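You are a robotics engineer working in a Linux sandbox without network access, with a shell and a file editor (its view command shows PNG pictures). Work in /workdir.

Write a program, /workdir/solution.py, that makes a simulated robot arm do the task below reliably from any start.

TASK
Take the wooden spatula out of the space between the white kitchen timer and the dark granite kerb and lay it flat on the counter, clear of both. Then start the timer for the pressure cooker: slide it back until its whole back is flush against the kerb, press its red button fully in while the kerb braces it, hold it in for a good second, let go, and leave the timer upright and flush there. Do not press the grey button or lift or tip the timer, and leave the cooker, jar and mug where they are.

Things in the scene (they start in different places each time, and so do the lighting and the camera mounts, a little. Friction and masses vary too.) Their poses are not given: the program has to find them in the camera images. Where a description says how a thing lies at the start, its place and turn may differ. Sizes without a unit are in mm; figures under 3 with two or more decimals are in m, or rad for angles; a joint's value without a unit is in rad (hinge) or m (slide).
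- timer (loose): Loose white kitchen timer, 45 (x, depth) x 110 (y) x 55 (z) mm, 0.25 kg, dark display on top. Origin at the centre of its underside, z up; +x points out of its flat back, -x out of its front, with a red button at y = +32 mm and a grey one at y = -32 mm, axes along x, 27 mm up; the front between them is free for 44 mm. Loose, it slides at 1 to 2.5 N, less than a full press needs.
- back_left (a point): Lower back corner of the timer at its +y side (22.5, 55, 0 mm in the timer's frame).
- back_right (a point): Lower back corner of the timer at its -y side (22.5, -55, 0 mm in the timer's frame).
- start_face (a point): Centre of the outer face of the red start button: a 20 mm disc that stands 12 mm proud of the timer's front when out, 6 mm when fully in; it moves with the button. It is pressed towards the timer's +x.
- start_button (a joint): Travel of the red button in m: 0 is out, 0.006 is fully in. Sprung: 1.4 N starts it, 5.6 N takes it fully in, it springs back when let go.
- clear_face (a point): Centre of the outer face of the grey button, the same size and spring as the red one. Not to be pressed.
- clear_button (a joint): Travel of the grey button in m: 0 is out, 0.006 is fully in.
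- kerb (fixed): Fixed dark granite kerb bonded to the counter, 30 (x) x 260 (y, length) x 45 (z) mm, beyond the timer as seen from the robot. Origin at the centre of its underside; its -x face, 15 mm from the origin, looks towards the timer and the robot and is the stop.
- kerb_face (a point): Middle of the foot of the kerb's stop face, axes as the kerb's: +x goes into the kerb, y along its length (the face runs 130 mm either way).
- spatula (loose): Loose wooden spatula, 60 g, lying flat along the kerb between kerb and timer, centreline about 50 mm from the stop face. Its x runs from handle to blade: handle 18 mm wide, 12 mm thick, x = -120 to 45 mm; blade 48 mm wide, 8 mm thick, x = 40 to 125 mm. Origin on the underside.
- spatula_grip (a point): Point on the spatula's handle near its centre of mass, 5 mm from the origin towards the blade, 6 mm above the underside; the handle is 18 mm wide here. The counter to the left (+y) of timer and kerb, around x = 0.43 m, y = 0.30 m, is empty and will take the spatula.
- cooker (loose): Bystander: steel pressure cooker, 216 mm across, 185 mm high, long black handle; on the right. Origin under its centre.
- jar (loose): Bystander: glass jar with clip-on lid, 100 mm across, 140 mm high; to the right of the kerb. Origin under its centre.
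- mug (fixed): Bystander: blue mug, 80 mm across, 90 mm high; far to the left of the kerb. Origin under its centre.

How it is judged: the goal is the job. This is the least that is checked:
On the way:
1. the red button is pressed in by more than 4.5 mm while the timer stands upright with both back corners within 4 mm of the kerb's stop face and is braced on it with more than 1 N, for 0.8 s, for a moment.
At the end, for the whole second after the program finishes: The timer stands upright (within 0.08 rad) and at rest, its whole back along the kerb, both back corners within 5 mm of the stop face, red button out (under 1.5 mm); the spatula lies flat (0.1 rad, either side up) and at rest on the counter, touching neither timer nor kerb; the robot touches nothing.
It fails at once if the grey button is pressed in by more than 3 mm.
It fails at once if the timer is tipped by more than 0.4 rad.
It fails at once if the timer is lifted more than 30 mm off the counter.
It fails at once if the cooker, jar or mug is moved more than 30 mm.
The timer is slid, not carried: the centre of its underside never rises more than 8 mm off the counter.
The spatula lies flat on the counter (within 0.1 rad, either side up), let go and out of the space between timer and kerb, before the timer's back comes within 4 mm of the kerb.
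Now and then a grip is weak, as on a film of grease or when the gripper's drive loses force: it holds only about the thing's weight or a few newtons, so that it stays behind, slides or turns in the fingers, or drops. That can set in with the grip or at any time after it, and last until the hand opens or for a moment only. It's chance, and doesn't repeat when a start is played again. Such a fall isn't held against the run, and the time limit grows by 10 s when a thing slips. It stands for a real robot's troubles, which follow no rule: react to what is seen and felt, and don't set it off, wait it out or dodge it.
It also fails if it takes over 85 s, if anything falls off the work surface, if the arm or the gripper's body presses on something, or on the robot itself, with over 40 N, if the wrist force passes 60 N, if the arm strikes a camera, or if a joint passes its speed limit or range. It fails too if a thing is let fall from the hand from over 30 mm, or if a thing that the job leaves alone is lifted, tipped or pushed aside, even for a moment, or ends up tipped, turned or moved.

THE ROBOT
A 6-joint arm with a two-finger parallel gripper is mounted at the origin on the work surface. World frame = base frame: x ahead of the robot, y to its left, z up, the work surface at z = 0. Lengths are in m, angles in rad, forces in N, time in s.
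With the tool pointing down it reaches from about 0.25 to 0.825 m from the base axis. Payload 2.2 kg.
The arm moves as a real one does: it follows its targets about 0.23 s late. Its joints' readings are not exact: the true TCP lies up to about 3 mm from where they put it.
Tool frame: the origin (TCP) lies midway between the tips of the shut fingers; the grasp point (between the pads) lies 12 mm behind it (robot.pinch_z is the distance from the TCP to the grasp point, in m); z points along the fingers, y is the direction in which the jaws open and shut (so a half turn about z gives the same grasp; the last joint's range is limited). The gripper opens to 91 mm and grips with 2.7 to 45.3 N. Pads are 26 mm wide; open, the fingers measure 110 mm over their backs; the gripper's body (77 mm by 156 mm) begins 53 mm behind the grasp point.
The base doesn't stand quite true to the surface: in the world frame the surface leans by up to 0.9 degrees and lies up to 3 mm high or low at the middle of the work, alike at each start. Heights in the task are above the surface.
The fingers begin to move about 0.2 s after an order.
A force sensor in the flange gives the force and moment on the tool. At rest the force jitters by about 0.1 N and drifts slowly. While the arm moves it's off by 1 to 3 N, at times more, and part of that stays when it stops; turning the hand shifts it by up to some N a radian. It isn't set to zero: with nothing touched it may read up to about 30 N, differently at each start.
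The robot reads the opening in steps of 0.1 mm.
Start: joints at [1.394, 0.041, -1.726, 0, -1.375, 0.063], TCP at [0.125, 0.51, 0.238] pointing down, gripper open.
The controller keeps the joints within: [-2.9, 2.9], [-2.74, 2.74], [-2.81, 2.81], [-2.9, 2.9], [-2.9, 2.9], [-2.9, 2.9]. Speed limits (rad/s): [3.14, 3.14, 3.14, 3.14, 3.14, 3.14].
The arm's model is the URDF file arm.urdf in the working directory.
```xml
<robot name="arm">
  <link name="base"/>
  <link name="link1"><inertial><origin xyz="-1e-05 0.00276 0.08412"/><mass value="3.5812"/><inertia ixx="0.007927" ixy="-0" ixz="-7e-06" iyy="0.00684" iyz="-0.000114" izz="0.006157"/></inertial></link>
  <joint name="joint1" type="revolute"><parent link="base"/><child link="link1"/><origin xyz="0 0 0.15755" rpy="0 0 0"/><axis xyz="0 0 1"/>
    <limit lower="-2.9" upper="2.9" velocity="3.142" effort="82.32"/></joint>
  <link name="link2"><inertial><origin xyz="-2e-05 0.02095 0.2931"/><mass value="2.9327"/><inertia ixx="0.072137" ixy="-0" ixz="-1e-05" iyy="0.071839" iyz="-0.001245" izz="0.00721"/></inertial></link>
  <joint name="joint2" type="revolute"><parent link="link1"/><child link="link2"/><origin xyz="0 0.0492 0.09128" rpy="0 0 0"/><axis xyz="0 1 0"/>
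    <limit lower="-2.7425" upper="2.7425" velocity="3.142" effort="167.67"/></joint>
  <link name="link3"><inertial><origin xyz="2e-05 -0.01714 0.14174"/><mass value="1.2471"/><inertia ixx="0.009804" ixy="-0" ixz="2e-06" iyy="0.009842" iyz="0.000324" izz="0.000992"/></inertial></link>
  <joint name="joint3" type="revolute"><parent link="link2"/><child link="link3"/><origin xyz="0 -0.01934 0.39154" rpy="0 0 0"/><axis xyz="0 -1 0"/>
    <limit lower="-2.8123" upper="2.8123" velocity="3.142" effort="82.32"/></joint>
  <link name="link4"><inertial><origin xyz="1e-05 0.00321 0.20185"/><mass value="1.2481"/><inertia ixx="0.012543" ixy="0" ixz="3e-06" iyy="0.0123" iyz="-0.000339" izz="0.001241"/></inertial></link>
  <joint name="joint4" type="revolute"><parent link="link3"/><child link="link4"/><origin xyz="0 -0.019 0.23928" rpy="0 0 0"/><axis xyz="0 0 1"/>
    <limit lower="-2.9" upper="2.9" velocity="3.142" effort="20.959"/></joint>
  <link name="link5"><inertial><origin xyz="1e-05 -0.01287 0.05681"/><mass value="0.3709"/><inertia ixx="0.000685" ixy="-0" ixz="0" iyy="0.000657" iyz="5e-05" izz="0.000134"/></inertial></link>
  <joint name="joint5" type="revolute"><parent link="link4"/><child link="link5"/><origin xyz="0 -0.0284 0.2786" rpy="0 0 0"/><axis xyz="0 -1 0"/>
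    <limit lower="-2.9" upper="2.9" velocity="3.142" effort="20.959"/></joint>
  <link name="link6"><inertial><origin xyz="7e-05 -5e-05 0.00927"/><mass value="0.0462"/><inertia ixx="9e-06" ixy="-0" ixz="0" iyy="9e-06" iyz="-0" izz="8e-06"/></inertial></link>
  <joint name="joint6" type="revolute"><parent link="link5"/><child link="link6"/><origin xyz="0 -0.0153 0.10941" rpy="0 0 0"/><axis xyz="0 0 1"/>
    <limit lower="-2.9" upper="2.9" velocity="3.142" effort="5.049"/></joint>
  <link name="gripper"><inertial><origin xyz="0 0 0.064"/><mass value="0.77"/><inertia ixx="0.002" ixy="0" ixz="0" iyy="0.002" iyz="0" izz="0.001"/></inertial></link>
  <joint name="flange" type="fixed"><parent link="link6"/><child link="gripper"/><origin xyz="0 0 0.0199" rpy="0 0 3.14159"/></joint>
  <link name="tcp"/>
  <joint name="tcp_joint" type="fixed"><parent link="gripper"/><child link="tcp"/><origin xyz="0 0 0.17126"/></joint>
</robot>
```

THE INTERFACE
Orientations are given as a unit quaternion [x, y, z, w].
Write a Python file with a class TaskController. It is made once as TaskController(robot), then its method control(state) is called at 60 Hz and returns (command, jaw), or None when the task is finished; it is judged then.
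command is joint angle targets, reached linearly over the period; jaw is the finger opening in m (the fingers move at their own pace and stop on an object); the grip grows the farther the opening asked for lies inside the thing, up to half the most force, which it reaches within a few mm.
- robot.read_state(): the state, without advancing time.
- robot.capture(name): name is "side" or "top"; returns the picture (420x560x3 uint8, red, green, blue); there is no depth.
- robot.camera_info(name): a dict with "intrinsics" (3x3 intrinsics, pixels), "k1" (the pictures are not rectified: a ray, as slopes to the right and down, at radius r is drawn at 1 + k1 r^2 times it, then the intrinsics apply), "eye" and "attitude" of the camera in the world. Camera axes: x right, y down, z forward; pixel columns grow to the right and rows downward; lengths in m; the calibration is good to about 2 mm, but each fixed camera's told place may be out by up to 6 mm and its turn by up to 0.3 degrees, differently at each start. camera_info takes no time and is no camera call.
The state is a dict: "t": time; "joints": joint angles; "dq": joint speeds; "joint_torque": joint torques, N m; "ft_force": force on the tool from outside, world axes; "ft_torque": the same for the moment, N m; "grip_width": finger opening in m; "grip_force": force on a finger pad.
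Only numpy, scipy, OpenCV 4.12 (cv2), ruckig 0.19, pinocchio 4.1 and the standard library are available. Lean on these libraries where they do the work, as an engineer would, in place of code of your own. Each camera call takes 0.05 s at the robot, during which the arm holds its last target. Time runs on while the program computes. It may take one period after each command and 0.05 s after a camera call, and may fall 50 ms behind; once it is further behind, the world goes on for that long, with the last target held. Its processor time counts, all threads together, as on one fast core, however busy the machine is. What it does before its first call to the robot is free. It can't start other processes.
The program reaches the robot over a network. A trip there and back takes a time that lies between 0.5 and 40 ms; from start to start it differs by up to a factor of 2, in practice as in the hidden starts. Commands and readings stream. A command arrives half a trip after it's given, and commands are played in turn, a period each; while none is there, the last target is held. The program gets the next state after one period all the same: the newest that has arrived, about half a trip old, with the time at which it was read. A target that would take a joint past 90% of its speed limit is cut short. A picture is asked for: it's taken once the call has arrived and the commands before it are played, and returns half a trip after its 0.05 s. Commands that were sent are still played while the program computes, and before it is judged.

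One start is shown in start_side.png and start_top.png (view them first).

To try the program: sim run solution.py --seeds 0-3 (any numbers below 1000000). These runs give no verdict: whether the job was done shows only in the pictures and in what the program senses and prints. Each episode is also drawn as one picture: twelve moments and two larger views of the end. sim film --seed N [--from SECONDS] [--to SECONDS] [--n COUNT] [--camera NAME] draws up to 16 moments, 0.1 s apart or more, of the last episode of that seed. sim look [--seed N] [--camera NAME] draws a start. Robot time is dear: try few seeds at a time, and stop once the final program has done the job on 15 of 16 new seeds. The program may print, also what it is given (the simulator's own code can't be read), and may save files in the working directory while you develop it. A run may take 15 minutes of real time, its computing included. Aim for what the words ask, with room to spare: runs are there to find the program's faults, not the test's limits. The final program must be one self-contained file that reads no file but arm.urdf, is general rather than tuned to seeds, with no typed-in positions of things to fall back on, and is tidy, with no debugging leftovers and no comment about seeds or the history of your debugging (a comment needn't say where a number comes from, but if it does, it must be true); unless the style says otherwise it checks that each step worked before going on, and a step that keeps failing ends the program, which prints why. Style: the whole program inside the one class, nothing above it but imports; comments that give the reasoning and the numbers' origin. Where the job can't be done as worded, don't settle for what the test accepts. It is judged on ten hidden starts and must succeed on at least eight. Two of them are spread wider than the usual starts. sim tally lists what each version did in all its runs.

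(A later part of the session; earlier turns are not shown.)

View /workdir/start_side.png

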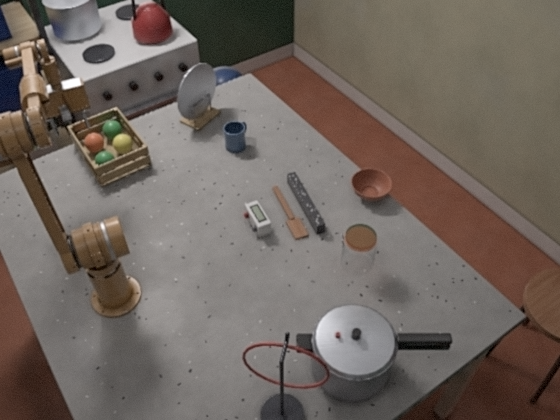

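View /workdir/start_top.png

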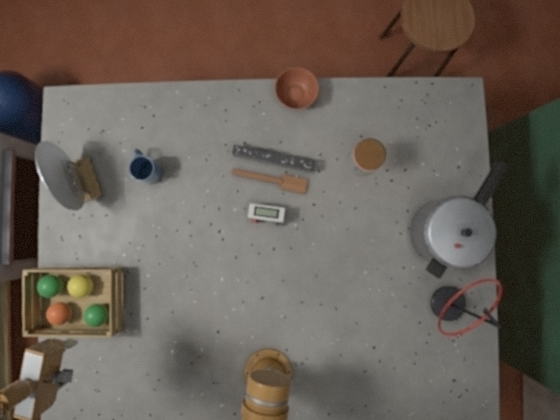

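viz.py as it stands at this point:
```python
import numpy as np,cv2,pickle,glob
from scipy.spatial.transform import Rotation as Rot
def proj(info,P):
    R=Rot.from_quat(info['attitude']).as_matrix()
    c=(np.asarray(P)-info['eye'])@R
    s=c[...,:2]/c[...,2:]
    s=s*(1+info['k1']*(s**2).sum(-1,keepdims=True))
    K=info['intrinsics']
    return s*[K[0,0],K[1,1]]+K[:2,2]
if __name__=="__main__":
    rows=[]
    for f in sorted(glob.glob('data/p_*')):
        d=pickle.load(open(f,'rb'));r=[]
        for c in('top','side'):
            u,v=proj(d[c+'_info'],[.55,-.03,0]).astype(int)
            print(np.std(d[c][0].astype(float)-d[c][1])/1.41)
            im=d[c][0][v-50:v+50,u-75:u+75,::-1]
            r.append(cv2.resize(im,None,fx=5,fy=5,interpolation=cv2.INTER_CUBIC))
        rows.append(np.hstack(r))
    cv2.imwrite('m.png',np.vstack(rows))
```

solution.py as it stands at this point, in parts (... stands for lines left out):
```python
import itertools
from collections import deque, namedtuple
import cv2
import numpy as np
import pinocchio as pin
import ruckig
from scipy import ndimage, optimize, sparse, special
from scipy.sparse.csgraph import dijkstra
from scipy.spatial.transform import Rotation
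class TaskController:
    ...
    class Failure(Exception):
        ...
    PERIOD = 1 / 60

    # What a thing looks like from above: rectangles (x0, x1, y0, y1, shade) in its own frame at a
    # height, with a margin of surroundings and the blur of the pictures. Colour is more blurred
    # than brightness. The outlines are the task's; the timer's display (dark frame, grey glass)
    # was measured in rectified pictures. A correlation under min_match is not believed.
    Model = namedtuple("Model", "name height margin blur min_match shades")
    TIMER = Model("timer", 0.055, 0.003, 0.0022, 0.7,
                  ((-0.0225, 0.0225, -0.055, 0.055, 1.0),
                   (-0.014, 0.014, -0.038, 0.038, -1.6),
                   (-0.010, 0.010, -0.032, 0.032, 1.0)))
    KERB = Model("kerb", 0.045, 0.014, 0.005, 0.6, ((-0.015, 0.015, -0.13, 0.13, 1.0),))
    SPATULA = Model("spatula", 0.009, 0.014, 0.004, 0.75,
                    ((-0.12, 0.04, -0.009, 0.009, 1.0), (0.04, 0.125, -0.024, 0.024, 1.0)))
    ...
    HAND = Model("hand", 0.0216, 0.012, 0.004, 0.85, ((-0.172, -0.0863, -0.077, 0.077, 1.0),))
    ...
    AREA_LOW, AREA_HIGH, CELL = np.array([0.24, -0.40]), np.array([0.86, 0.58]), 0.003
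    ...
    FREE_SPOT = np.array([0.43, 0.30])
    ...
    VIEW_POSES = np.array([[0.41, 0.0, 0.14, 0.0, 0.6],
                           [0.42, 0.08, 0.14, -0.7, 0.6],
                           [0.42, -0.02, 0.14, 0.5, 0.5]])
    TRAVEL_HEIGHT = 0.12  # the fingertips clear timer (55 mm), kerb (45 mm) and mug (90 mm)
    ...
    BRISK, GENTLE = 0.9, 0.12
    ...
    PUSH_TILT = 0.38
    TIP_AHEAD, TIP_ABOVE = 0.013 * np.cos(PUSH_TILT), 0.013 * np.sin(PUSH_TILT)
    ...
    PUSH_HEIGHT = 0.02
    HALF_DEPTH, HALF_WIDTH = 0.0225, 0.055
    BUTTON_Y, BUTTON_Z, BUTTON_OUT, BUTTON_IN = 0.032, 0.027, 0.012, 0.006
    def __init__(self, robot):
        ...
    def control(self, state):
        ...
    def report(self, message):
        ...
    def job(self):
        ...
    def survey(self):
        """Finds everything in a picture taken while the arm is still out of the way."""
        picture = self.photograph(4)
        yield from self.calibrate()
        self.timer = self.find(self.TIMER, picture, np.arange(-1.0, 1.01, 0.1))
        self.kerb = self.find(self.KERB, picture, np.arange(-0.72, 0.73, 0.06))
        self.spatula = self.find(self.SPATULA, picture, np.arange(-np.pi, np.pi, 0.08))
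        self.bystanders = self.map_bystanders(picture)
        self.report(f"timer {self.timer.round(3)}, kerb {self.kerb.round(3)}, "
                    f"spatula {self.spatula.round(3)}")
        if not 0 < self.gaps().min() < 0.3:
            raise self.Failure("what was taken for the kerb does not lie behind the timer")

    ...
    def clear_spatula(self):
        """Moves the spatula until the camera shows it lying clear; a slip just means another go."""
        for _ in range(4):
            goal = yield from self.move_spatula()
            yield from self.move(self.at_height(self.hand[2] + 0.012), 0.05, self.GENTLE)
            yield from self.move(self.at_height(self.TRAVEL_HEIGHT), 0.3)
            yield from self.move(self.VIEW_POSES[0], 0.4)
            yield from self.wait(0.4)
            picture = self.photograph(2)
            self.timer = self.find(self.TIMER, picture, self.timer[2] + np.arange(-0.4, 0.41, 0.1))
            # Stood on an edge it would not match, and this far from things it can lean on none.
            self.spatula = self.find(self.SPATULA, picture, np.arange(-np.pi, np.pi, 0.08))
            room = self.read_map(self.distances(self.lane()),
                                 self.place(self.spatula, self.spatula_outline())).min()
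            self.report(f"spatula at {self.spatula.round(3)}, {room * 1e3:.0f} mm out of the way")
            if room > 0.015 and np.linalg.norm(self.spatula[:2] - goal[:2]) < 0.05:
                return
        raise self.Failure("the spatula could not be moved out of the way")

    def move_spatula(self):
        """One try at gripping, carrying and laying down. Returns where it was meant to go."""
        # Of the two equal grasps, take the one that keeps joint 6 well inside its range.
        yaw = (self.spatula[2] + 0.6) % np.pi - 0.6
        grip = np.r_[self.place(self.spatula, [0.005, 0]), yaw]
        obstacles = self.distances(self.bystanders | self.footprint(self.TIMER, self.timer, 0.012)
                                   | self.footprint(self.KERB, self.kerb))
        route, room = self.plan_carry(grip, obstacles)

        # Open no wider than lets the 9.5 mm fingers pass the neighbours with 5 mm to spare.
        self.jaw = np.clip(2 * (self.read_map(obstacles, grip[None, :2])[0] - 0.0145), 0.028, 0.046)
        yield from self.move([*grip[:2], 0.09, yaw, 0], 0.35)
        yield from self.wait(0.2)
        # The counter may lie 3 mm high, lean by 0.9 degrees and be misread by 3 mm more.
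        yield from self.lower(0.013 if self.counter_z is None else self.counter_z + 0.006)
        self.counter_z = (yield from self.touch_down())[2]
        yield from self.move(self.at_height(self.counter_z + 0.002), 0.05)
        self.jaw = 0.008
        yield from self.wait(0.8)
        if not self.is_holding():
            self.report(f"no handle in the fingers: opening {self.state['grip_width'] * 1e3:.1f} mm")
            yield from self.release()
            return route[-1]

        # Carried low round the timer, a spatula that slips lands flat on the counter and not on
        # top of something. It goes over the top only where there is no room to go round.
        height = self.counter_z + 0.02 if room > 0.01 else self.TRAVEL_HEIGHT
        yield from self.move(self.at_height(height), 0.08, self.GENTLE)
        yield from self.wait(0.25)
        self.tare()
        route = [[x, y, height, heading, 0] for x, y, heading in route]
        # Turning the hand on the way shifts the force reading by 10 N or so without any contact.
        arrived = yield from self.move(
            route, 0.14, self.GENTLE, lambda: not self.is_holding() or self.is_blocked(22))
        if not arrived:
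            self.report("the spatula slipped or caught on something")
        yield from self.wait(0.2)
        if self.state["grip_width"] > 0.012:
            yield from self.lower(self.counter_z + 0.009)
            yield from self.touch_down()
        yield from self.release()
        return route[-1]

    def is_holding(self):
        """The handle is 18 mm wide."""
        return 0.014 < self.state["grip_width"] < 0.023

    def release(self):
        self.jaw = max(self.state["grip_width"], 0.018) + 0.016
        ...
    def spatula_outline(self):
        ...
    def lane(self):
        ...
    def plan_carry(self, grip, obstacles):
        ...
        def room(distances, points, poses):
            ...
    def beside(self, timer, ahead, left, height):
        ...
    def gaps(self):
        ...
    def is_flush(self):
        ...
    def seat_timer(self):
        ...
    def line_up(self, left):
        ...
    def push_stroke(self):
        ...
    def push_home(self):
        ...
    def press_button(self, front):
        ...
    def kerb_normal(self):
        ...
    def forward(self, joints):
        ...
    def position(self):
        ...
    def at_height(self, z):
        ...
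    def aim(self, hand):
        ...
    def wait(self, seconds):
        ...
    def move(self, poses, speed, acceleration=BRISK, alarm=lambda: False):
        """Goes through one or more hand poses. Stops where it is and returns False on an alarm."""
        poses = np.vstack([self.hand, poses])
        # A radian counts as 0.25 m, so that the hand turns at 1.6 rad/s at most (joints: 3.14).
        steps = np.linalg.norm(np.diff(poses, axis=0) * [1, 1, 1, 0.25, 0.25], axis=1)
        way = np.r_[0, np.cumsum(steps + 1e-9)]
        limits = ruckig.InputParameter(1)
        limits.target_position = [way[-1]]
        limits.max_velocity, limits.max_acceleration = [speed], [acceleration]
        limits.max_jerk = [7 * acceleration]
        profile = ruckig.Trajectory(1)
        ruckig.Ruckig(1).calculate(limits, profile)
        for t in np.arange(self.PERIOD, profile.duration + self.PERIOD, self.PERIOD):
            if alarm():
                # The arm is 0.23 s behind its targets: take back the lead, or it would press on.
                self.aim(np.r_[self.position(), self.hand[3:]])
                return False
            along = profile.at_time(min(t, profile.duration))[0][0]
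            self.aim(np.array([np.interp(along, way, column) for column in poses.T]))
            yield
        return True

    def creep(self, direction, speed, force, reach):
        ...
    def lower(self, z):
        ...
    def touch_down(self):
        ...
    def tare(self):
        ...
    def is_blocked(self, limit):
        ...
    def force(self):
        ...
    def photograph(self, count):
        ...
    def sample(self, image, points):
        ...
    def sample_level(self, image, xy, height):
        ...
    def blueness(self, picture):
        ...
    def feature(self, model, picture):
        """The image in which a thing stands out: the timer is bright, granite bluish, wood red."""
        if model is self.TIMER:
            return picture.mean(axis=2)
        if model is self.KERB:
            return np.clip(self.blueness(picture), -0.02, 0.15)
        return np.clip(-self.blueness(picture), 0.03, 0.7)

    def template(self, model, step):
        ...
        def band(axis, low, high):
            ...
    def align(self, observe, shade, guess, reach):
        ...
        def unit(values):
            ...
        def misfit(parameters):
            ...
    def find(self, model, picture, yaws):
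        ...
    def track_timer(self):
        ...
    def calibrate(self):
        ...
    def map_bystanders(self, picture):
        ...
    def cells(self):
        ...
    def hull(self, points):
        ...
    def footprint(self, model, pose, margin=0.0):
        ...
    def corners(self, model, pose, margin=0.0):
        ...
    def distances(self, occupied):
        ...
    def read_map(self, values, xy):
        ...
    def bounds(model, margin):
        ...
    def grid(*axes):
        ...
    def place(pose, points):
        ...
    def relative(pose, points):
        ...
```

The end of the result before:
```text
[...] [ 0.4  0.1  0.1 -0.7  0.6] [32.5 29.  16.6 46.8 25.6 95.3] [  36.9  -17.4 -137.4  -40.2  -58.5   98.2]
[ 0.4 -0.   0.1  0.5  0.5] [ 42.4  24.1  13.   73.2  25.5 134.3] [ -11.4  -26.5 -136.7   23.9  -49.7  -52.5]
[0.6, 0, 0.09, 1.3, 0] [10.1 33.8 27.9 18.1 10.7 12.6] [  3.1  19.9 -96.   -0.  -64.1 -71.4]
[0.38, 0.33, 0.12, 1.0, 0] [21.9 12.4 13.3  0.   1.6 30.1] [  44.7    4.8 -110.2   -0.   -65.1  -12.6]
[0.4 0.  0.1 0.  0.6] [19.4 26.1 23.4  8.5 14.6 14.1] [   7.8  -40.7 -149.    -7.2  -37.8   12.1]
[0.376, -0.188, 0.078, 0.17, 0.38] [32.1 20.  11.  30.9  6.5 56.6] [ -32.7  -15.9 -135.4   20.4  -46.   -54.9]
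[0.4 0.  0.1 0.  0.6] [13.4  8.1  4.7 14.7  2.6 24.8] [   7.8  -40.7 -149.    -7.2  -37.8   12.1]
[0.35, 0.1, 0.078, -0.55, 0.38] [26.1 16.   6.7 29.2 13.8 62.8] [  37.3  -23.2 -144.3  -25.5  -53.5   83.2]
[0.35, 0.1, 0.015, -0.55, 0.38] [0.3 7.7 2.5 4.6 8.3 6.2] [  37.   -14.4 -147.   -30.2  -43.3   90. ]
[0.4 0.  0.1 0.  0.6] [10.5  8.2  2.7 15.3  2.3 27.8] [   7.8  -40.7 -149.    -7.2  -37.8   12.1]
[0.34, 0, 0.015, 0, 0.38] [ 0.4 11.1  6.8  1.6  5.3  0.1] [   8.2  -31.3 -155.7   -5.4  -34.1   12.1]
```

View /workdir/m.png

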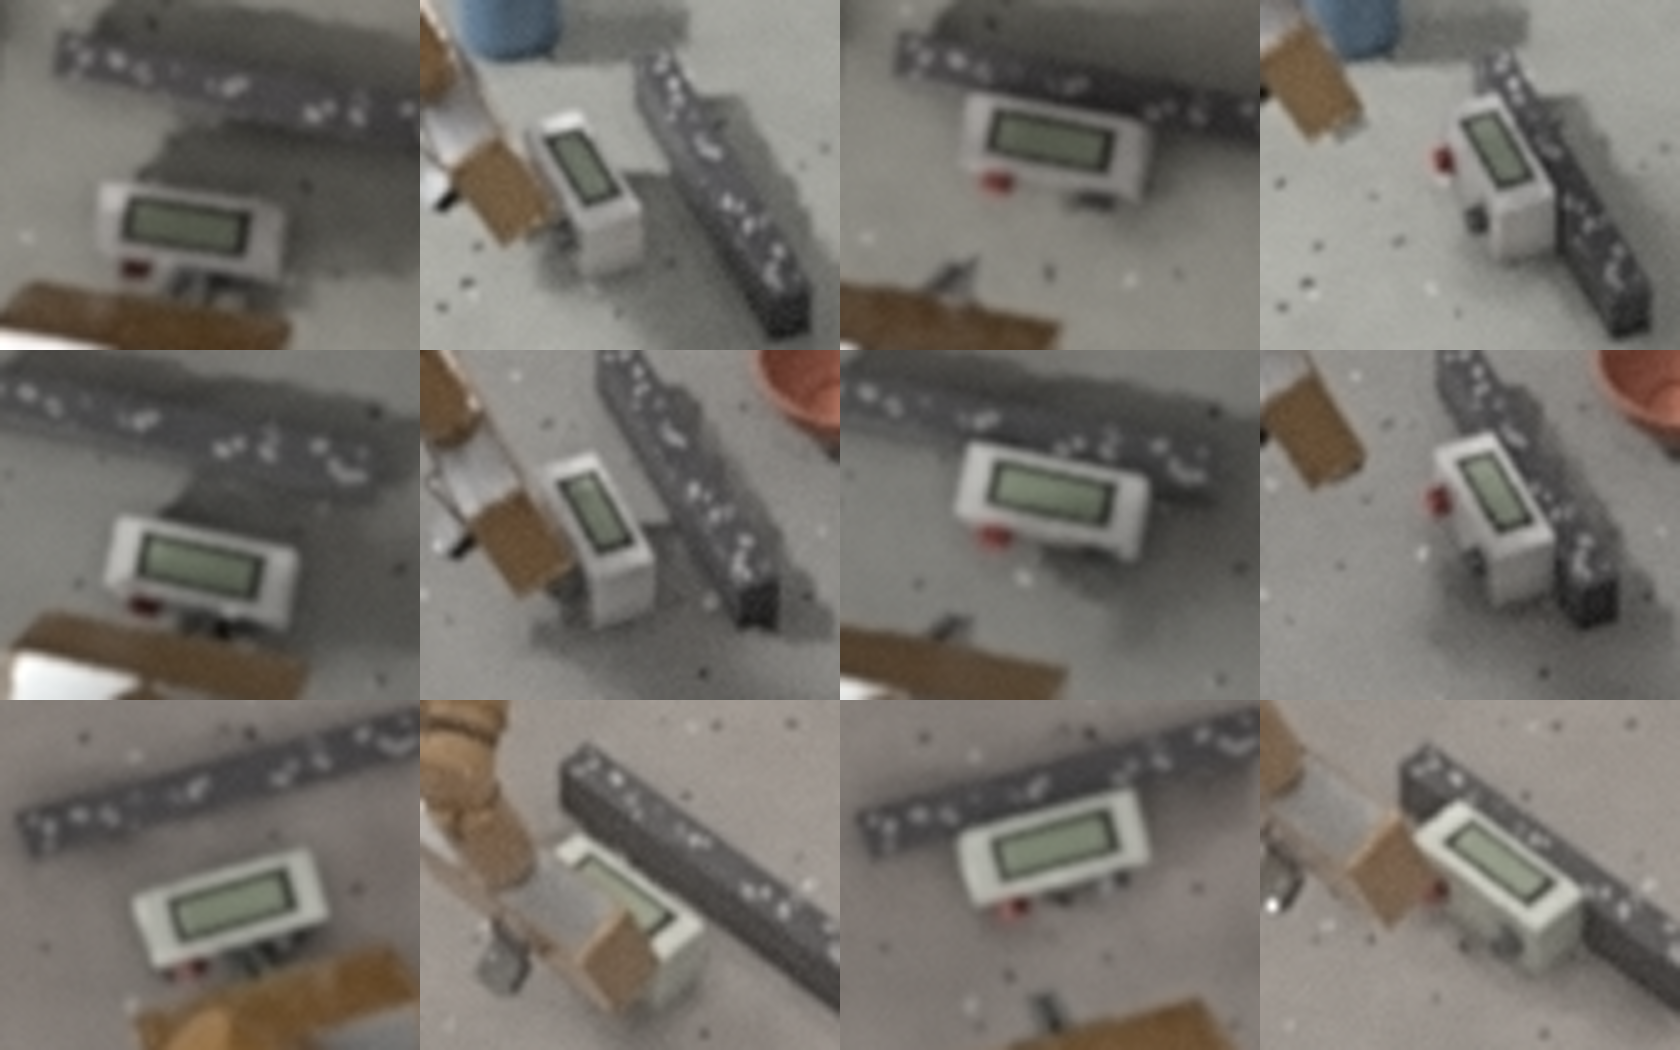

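```bash
cd /workdir; cat > tm.py <<'E'
import numpy as np,pickle,glob,cv2
from scipy import ndimage
from solution import TaskController as T
np.set_printoptions(suppress=True,precision=3,linewidth=170)
class R:
    def __init__(s,i): s.i=i
    def camera_info(s,n): return s.i
    def read_state(s): return dict(joints=[1.394, 0.041, -1.726, 0, -1.375, 0.063],t=0)
D=[pickle.load(open(f,'rb')) for f in sorted(glob.glob('data/r_*'))]
for margin,hp in((.003,0),(.0,0),(-.002,0),(.003,3),(0,3),(-.002,3),(0,5)):
    M=[];G=[];F=[]
    for d in D:
        c=T(R(d['cam']));c.kerb=d['kerb'];c.TIMER=c.TIMER._replace(margin=margin,min_match=0)
        def feat(m,p):
            g=np.log(p.mean(2)+5)
            return g-ndimage.gaussian_filter(g,hp) if hp else g
        c.feature=feat;al=c.align
        def align(*a):
            r=al(*a);c.m=r[1];return r
        c.align=align
        for k in(0,-5,-4,-3,-2,-1):
            p=d['pics'][k][1].astype(float)
            c.timer=c.find(c.TIMER,p,c.kerb[2]+np.arange(-.3,.31,.1));M.append(c.m)
            if k>=-2 and k<0:G.append(np.diff(c.gaps())[0]*1e3)
        from viz import proj
        u,v=proj(d['cam'],np.r_[c.timer[:2],.055]).astype(int);p[v-14:v+14,u-24:u+24]=100
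        c.find(c.TIMER,p,c.kerb[2]+np.arange(-.3,.31,.1));F.append(c.m)
    print(margin,hp,np.sort(M)[:5],np.median(M).round(2),'false',np.max(F).round(2),'skew',np.mean(G).round(2),np.std(G).round(2))
E
OMP_NUM_THREADS=1 python tm.py
```

```text
0.003 0 [0.787 0.791 0.797 0.801 0.82 ] 0.9 false 0.45 skew 0.26 0.56
0.0 0 [0.847 0.871 0.872 0.876 0.883] 0.93 false 0.58 skew 0.52 0.52
-0.002 0 [0.864 0.884 0.887 0.895 0.896] 0.95 false 0.65 skew 0.67 0.56
0.003 3 [0.856 0.858 0.861 0.861 0.866] 0.9 false 0.52 skew 0.59 0.66
0 3 [0.87  0.887 0.887 0.89  0.895] 0.92 false 0.62 skew 0.57 0.61
-0.002 3 [0.912 0.921 0.921 0.922 0.923] 0.94 false 0.64 skew 0.47 0.52
0 5 [0.88  0.884 0.884 0.884 0.885] 0.93 false 0.63 skew 0.48 0.62
```

```bash
cd /workdir; python - <<'E'
s=open('solution.py').read()
def rep(a,b,n=1):
    global s
    assert s.count(a)==n,(a,s.count(a)); s=s.replace(a,b)
rep('''            return picture.mean(axis=2)
''','''            # Only the fine contrast is kept, since the arm's shadow may fall across the timer.
            light = np.log(picture.mean(axis=2) + 5)
            return light - ndimage.gaussian_filter(light, 3)
''')
rep('''"timer", 0.055, 0.003, 0.0022, 0.7,''','''"timer", 0.055, 0.003, 0.0022, 0.68,''')
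a=s.index("    def aim("); b=s.index("    def wait(")
s=s[:a]+'''    def inverse(self, hand, joints):
        """Joint angles for a hand pose, by Newton's method from nearby ones."""
        goal = Rotation.from_euler("ZYX", [hand[3], -hand[4], np.pi]).as_matrix()
        for _ in range(3):
            position, rotation = self.forward(joints)
            jacobian = pin.computeFrameJacobian(self.arm, self.arm_data, joints, self.tcp,
                                                pin.LOCAL_WORLD_ALIGNED)
            error = np.r_[hand[:3] - position, pin.log3(goal @ rotation.T)]
            joints = joints + np.linalg.solve(jacobian, error)
        if np.any(np.abs(joints) > self.arm.upperPositionLimit - 0.02):
            raise self.Failure(f"the hand pose {np.round(hand, 3)} is out of the joints' range")
        return joints

    def aim(self, hand):
        self.joints, self.hand = self.inverse(hand, self.joints), np.array(hand)

'''+s[b:]
rep('''        # A radian counts as 0.25 m, so that the hand turns at 1.6 rad/s at most (joints: 3.14).
''','''        # For pacing, a radian counts as 0.25 m.
''')
rep('''        limits = ruckig.InputParameter(1)
''','''
        def pose_at(along):
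            return np.array([np.interp(along, way, column) for column in poses.T])

        # A dry run finds how fast the joints would turn; they get half their speed limit.
        marks, spacing = np.linspace(0, way[-1], int(way[-1] / 0.02) + 2, retstep=True)
        joints = [self.joints]
        for along in marks[1:]:
            joints.append(self.inverse(pose_at(along), joints[-1]))
        strain = (np.abs(np.diff(joints, axis=0)) / self.arm.velocityLimit).max() / spacing
        speed /= max(1.0, speed * strain / 0.5)

        limits = ruckig.InputParameter(1)
''')
rep('''            along = profile.at_time(min(t, profile.duration))[0][0]
            self.aim(np.array([np.interp(along, way, column) for column in poses.T]))
''','''            self.aim(pose_at(profile.at_time(min(t, profile.duration))[0][0]))
''')
a=s.index("        yield from self.move(self.at_height(height), 0.08"); b=s.index("    def is_holding")
s=s[:a]+'''        if not (yield from self.carry(route, height)):
            self.report("the spatula slipped or caught on something")
        yield from self.wait(0.2)
        # Whatever is still between the fingers is set down before they open.
        if self.state["grip_width"] > 0.012:
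            yield from self.lower(min(self.hand[2], self.counter_z + 0.009))
            yield from self.touch_down()
        yield from self.release()
        return route[-1]

    def carry(self, route, height):
        """Lifts the spatula and follows the route; False as soon as it is lost or held up."""
        def in_trouble():
            # Turning the hand on the way shifts the force reading by 10 N or so without contact.
            return not self.is_holding() or self.is_blocked(22)

        self.tare()
        if not (yield from self.move(self.at_height(height), 0.08, self.GENTLE, in_trouble)):
            return False
        yield from self.wait(0.25)
        poses = [[x, y, height, yaw, 0] for x, y, yaw in route]
        return (yield from self.move(poses, 0.14, self.GENTLE, in_trouble))

'''+s[b:]
rep('''        for _ in range(4):
            goal''','''        for _ in range(5):
            goal''')
rep('''spatula {self.spatula.round(3)}")
        if not''','''spatula {self.spatula.round(3)}")
        if not''')
rep('''self.move(self.at_height(self.TRAVEL_HEIGHT), 0.3)''','''self.move(self.at_height(max(self.hand[2], self.TRAVEL_HEIGHT)), 0.3)''')
open('solution.py','w').write(s)
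E
awk 'length>104{print FILENAME": "FNR": "length}' solution.py; sed -n 1,260p solution.py; OMP_NUM_THREADS=1 python off.py $(seq 1 96) | awk '{print $2}' | tr -d '[' | sort | head -3
```

```text
solution.py: 256: 106
import itertools
from collections import deque, namedtuple

import cv2
import numpy as np
import pinocchio as pin
import ruckig
from scipy import ndimage, optimize, sparse, special
from scipy.sparse.csgraph import dijkstra
from scipy.spatial.transform import Rotation


class TaskController:
    """Clears the spatula away, slides the timer to the kerb and presses its red button.

    The top camera finds the things, once its offset has been measured on the robot's own hand.
    Heights and stops are found by touch. The job is a generator that yields once a control period.
    A thing's pose is (x, y, yaw); the hand's is (x, y, z, yaw, tilt), where yaw is the heading of
    the tool's x axis and a positive tilt makes the fingertips lead along that heading.
    """

    class Failure(Exception):
        """A step that cannot be made to work; the message says why."""

    PERIOD = 1 / 60

    # What a thing looks like from above: rectangles (x0, x1, y0, y1, shade) in its own frame at a
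    # height, with a margin of surroundings and the blur of the pictures. Colour is more blurred
    # than brightness. The outlines are the task's; the timer's display (dark frame, grey glass)
    # was measured in rectified pictures. A correlation under min_match is not believed.
    Model = namedtuple("Model", "name height margin blur min_match shades")
    TIMER = Model("timer", 0.055, 0.003, 0.0022, 0.68,
                  ((-0.0225, 0.0225, -0.055, 0.055, 1.0),
                   (-0.014, 0.014, -0.038, 0.038, -1.6),
                   (-0.010, 0.010, -0.032, 0.032, 1.0)))
    KERB = Model("kerb", 0.045, 0.014, 0.005, 0.6, ((-0.015, 0.015, -0.13, 0.13, 1.0),))
    SPATULA = Model("spatula", 0.009, 0.014, 0.004, 0.75,
                    ((-0.12, 0.04, -0.009, 0.009, 1.0), (0.04, 0.125, -0.024, 0.024, 1.0)))
    # The orange face of the gripper's body, fitted to pictures of it in four poses: it lies in the
    # plane x = height of the tool frame, and its rectangle is given in the tool's z and y.
    HAND = Model("hand", 0.0216, 0.012, 0.004, 0.85, ((-0.172, -0.0863, -0.077, 0.077, 1.0),))

    # The part of the counter that is searched and mapped, and the size of a cell (about a pixel).
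    AREA_LOW, AREA_HIGH, CELL = np.array([0.24, -0.40]), np.array([0.86, 0.58]), 0.003
    # The empty place that the task names for the spatula.
    FREE_SPOT = np.array([0.43, 0.30])
    # Here the arm hides none of the things and shows the camera its orange face. The turned poses
    # are for when a light glares on that face.
    VIEW_POSES = np.array([[0.41, 0.0, 0.14, 0.0, 0.6],
                           [0.42, 0.08, 0.14, -0.7, 0.6],
                           [0.42, -0.02, 0.14, 0.5, 0.5]])
    TRAVEL_HEIGHT = 0.12  # the fingertips clear timer (55 mm), kerb (45 mm) and mug (90 mm)

    # A joint that reverses sticks for a moment, which throws the TCP some 4 mm off its line after a
    # brisk start. Moves near the counter therefore start gently (m/s^2).
    BRISK, GENTLE = 0.9, 0.12

    # The hand pushes tilted, so that only the fingertips' leading edge touches and the camera
    # still sees the timer's top. That edge is half a pad (13 mm) from the TCP.
    PUSH_TILT = 0.38
    TIP_AHEAD, TIP_ABOVE = 0.013 * np.cos(PUSH_TILT), 0.013 * np.sin(PUSH_TILT)
    # Sliding at up to 2.5 N under a weight of 2.45 N, the timer could tip if pushed above 22 mm.
    # Just under that, the fingertips' trailing edge keeps 10 mm above the counter.
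    PUSH_HEIGHT = 0.02
    HALF_DEPTH, HALF_WIDTH = 0.0225, 0.055
    BUTTON_Y, BUTTON_Z, BUTTON_OUT, BUTTON_IN = 0.032, 0.027, 0.012, 0.006

    def __init__(self, robot):
        self.robot = robot
        self.arm = pin.buildModelFromUrdf("arm.urdf")
        self.arm_data = self.arm.createData()
        self.tcp = self.arm.getFrameId("tcp")
        self.camera = dict(robot.camera_info("top"))
        self.state = robot.read_state()
        self.joints = np.array(self.state["joints"], dtype=float)
        position, rotation = self.forward(self.joints)
        self.hand = np.r_[position, np.arctan2(rotation[1, 0], rotation[0, 0]), 0.0]
        self.jaw = 0.046
        self.forces = deque(maxlen=12)
        self.force_zero = np.zeros(3)
        self.counter_z = None
        self.timer = self.kerb = self.spatula = self.bystanders = None
        self.steps = self.job()

    def control(self, state):
        self.state = state
        self.forces.append(np.array(state["ft_force"]))
        try:
            next(self.steps)
        except StopIteration:
            return None
        except self.Failure as reason:
            self.report(f"giving up: {reason}")
            return None
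        return self.joints.copy(), self.jaw

    def report(self, message):
        print(f"{self.state['t']:5.1f} s  {message}")

    # ---------------------------------------------------------------- the job

    def job(self):
        yield from self.survey()
        yield from self.clear_spatula()
        for _ in range(3):
            front = yield from self.seat_timer()
            pressed = yield from self.press_button(front)
            yield from self.move(self.beside(self.timer, -0.06, self.BUTTON_Y, 0.09), 0.15)
            yield from self.wait(0.4)
            yield from self.track_timer()
            if pressed and self.is_flush():
                self.report("done: the timer is started and stands flush against the kerb")
                return
        raise self.Failure("the red button could not be pressed home with the timer flush")

    def survey(self):
        """Finds everything in a picture taken while the arm is still out of the way."""
        picture = self.photograph(4)
        yield from self.calibrate()
        self.timer = self.find(self.TIMER, picture, np.arange(-1.0, 1.01, 0.1))
        self.kerb = self.find(self.KERB, picture, np.arange(-0.72, 0.73, 0.06))
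        self.spatula = self.find(self.SPATULA, picture, np.arange(-np.pi, np.pi, 0.08))
        self.bystanders = self.map_bystanders(picture)
        self.report(f"timer {self.timer.round(3)}, kerb {self.kerb.round(3)}, "
                    f"spatula {self.spatula.round(3)}")
        if not 0 < self.gaps().min() < 0.3:
            raise self.Failure("what was taken for the kerb does not lie behind the timer")

    # ---------------------------------------------------------------- the spatula

    def clear_spatula(self):
        """Moves the spatula until the camera shows it lying clear; a slip just means another go."""
        for _ in range(5):
            goal = yield from self.move_spatula()
            yield from self.move(self.at_height(self.hand[2] + 0.012), 0.05, self.GENTLE)
            yield from self.move(self.at_height(max(self.hand[2], self.TRAVEL_HEIGHT)), 0.3)
            yield from self.move(self.VIEW_POSES[0], 0.4)
            yield from self.wait(0.4)
            picture = self.photograph(2)
            self.timer = self.find(self.TIMER, picture, self.timer[2] + np.arange(-0.4, 0.41, 0.1))
            # Stood on an edge it would not match, and this far from things it can lean on none.
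            self.spatula = self.find(self.SPATULA, picture, np.arange(-np.pi, np.pi, 0.08))
            room = self.read_map(self.distances(self.lane()),
                                 self.place(self.spatula, self.spatula_outline())).min()
            self.report(f"spatula at {self.spatula.round(3)}, {room * 1e3:.0f} mm out of the way")
            if room > 0.015 and np.linalg.norm(self.spatula[:2] - goal[:2]) < 0.05:
                return
        raise self.Failure("the spatula could not be moved out of the way")

    def move_spatula(self):
        """One try at gripping, carrying and laying down. Returns where it was meant to go."""
        # Of the two equal grasps, take the one that keeps joint 6 well inside its range.
        yaw = (self.spatula[2] + 0.6) % np.pi - 0.6
        grip = np.r_[self.place(self.spatula, [0.005, 0]), yaw]
        obstacles = self.distances(self.bystanders | self.footprint(self.TIMER, self.timer, 0.012)
                                   | self.footprint(self.KERB, self.kerb))
        route, room = self.plan_carry(grip, obstacles)

        # Open no wider than lets the 9.5 mm fingers pass the neighbours with 5 mm to spare.
        self.jaw = np.clip(2 * (self.read_map(obstacles, grip[None, :2])[0] - 0.0145), 0.028, 0.046)
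        yield from self.move([*grip[:2], 0.09, yaw, 0], 0.35)
        yield from self.wait(0.2)
        # The counter may lie 3 mm high, lean by 0.9 degrees and be misread by 3 mm more.
        yield from self.lower(0.013 if self.counter_z is None else self.counter_z + 0.006)
        self.counter_z = (yield from self.touch_down())[2]
        yield from self.move(self.at_height(self.counter_z + 0.002), 0.05)
        self.jaw = 0.008
        yield from self.wait(0.8)
        if not self.is_holding():
            self.report(f"no handle in the fingers: opening {self.state['grip_width'] * 1e3:.1f} mm")
            yield from self.release()
            return route[-1]

        # Carried low round the timer, a spatula that slips lands flat on the counter and not on
        # top of something. It goes over the top only where there is no room to go round.
        height = self.counter_z + 0.02 if room > 0.01 else self.TRAVEL_HEIGHT
        if not (yield from self.carry(route, height)):
            self.report("the spatula slipped or caught on something")
        yield from self.wait(0.2)
        # Whatever is still between the fingers is set down before they open.
        if self.state["grip_width"] > 0.012:
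            yield from self.lower(min(self.hand[2], self.counter_z + 0.009))
            yield from self.touch_down()
        yield from self.release()
        return route[-1]

    def carry(self, route, height):
        """Lifts the spatula and follows the route; False as soon as it is lost or held up."""
        def in_trouble():
            # Turning the hand on the way shifts the force reading by 10 N or so without contact.
            return not self.is_holding() or self.is_blocked(22)

        self.tare()
        if not (yield from self.move(self.at_height(height), 0.08, self.GENTLE, in_trouble)):
            return False
        yield from self.wait(0.25)
        poses = [[x, y, height, yaw, 0] for x, y, yaw in route]
        return (yield from self.move(poses, 0.14, self.GENTLE, in_trouble))

    def is_holding(self):
        """The handle is 18 mm wide."""
        return 0.014 < self.state["grip_width"] < 0.023

    def release(self):
        self.jaw = max(self.state["grip_width"], 0.018) + 0.016
        yield from self.wait(0.55)

    def spatula_outline(self):
        handle = self.grid(np.linspace(-0.12, 0.03, 9), [-0.009, 0.009])
        blade = self.grid(np.linspace(0.04, 0.125, 5), [-0.024, 0, 0.024])
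        return np.vstack([handle.reshape(-1, 2), blade.reshape(-1, 2)])

    def lane(self):
        """Map of timer, kerb, the space between them over the kerb's length, and the fingers' way."""
        space = self.place(self.kerb, self.grid([-0.015 - self.gaps().max(), 0.015], [-0.13, 0.13]))
        fingers = self.place(self.timer, [[-0.08, -0.02], [-0.08, 0.02]])
        return (self.hull(space.reshape(-1, 2))
                | self.hull(np.vstack([self.corners(self.TIMER, self.timer), fingers])))

    def plan_carry(self, grip, obstacles):
        """Cheapest way over a lattice of (x, y, yaw) to the free spot, and the room along it."""
        blade_side = np.sign(np.cos(self.spatula[2] - grip[2]))
        fingers = self.grid([-0.013, 0.013], [-0.019, 0.019]).reshape(-1, 2)
        carried = np.vstack([(self.spatula_outline() - [0.005, 0]) * blade_side, fingers])
        # The gripper's body passes over timer and kerb, but not over the bystanders.
        body = self.grid([-0.055, 0.022], np.linspace(-0.078, 0.078, 5)).reshape(-1, 2)
        tall, lane = self.distances(self.bystanders), self.distances(self.lane())

        def room(distances, points, poses):
            cos, sin = np.cos(poses[..., 2:]), np.sin(poses[..., 2:])
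            spots = np.stack([poses[..., :1] + cos * points[:, 0] - sin * points[:, 1],
                              poses[..., 1:2] + sin * points[:, 0] + cos * points[:, 1]], axis=-1)
            return self.read_map(distances, spots).min(axis=-1)

        step = np.array([0.01, 0.01, 0.08])
        ends = np.array([grip, [*self.FREE_SPOT, np.pi / 2]])
        below = np.ceil((grip - ends.min(axis=0) + [0.08, 0.06, 0.6]) / step).astype(int)
        above = np.ceil((ends.max(axis=0) - grip + [0.04, 0.10, 0.7]) / step).astype(int)
        nodes = grip + step * self.grid(*map(np.arange, -below, above + 1))
        index = np.arange(nodes[..., 0].size).reshape(nodes.shape[:3])
        nodes = nodes.reshape(-1, 3)
        free = np.minimum(room(obstacles, carried, nodes), room(tall, body, nodes))
        toll = 1 + (0.03 / (free + 0.002))**4

        # An angle counts as the way that the spatula's ends, 0.12 m out, go.
        metric = np.array([1, 1, 0.12])
        tails, heads, costs = [], [], []
        for shift in itertools.product((-1, 0, 1), repeat=3):
            if shift > (0, 0, 0):
                tail = index[tuple(slice(max(-s, 0), n - max(s, 0))
                                   for s, n in zip(shift, index.shape))].ravel()
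                head = tail + np.dot(shift, index.strides) // index.itemsize
                tails.append(tail)
                heads.append(head)
                costs.append((toll[tail] + toll[head]) * np.linalg.norm(shift * step * metric))
        graph = sparse.csr_matrix((np.concatenate(costs), (np.concatenate(tails), np.concatenate(heads))),
                                  shape=(len(nodes),) * 2)
        _, previous = dijkstra(graph, directed=False, indices=index[tuple(below)],
                               return_predecessors=True)

0.841
0.859
0.86
```

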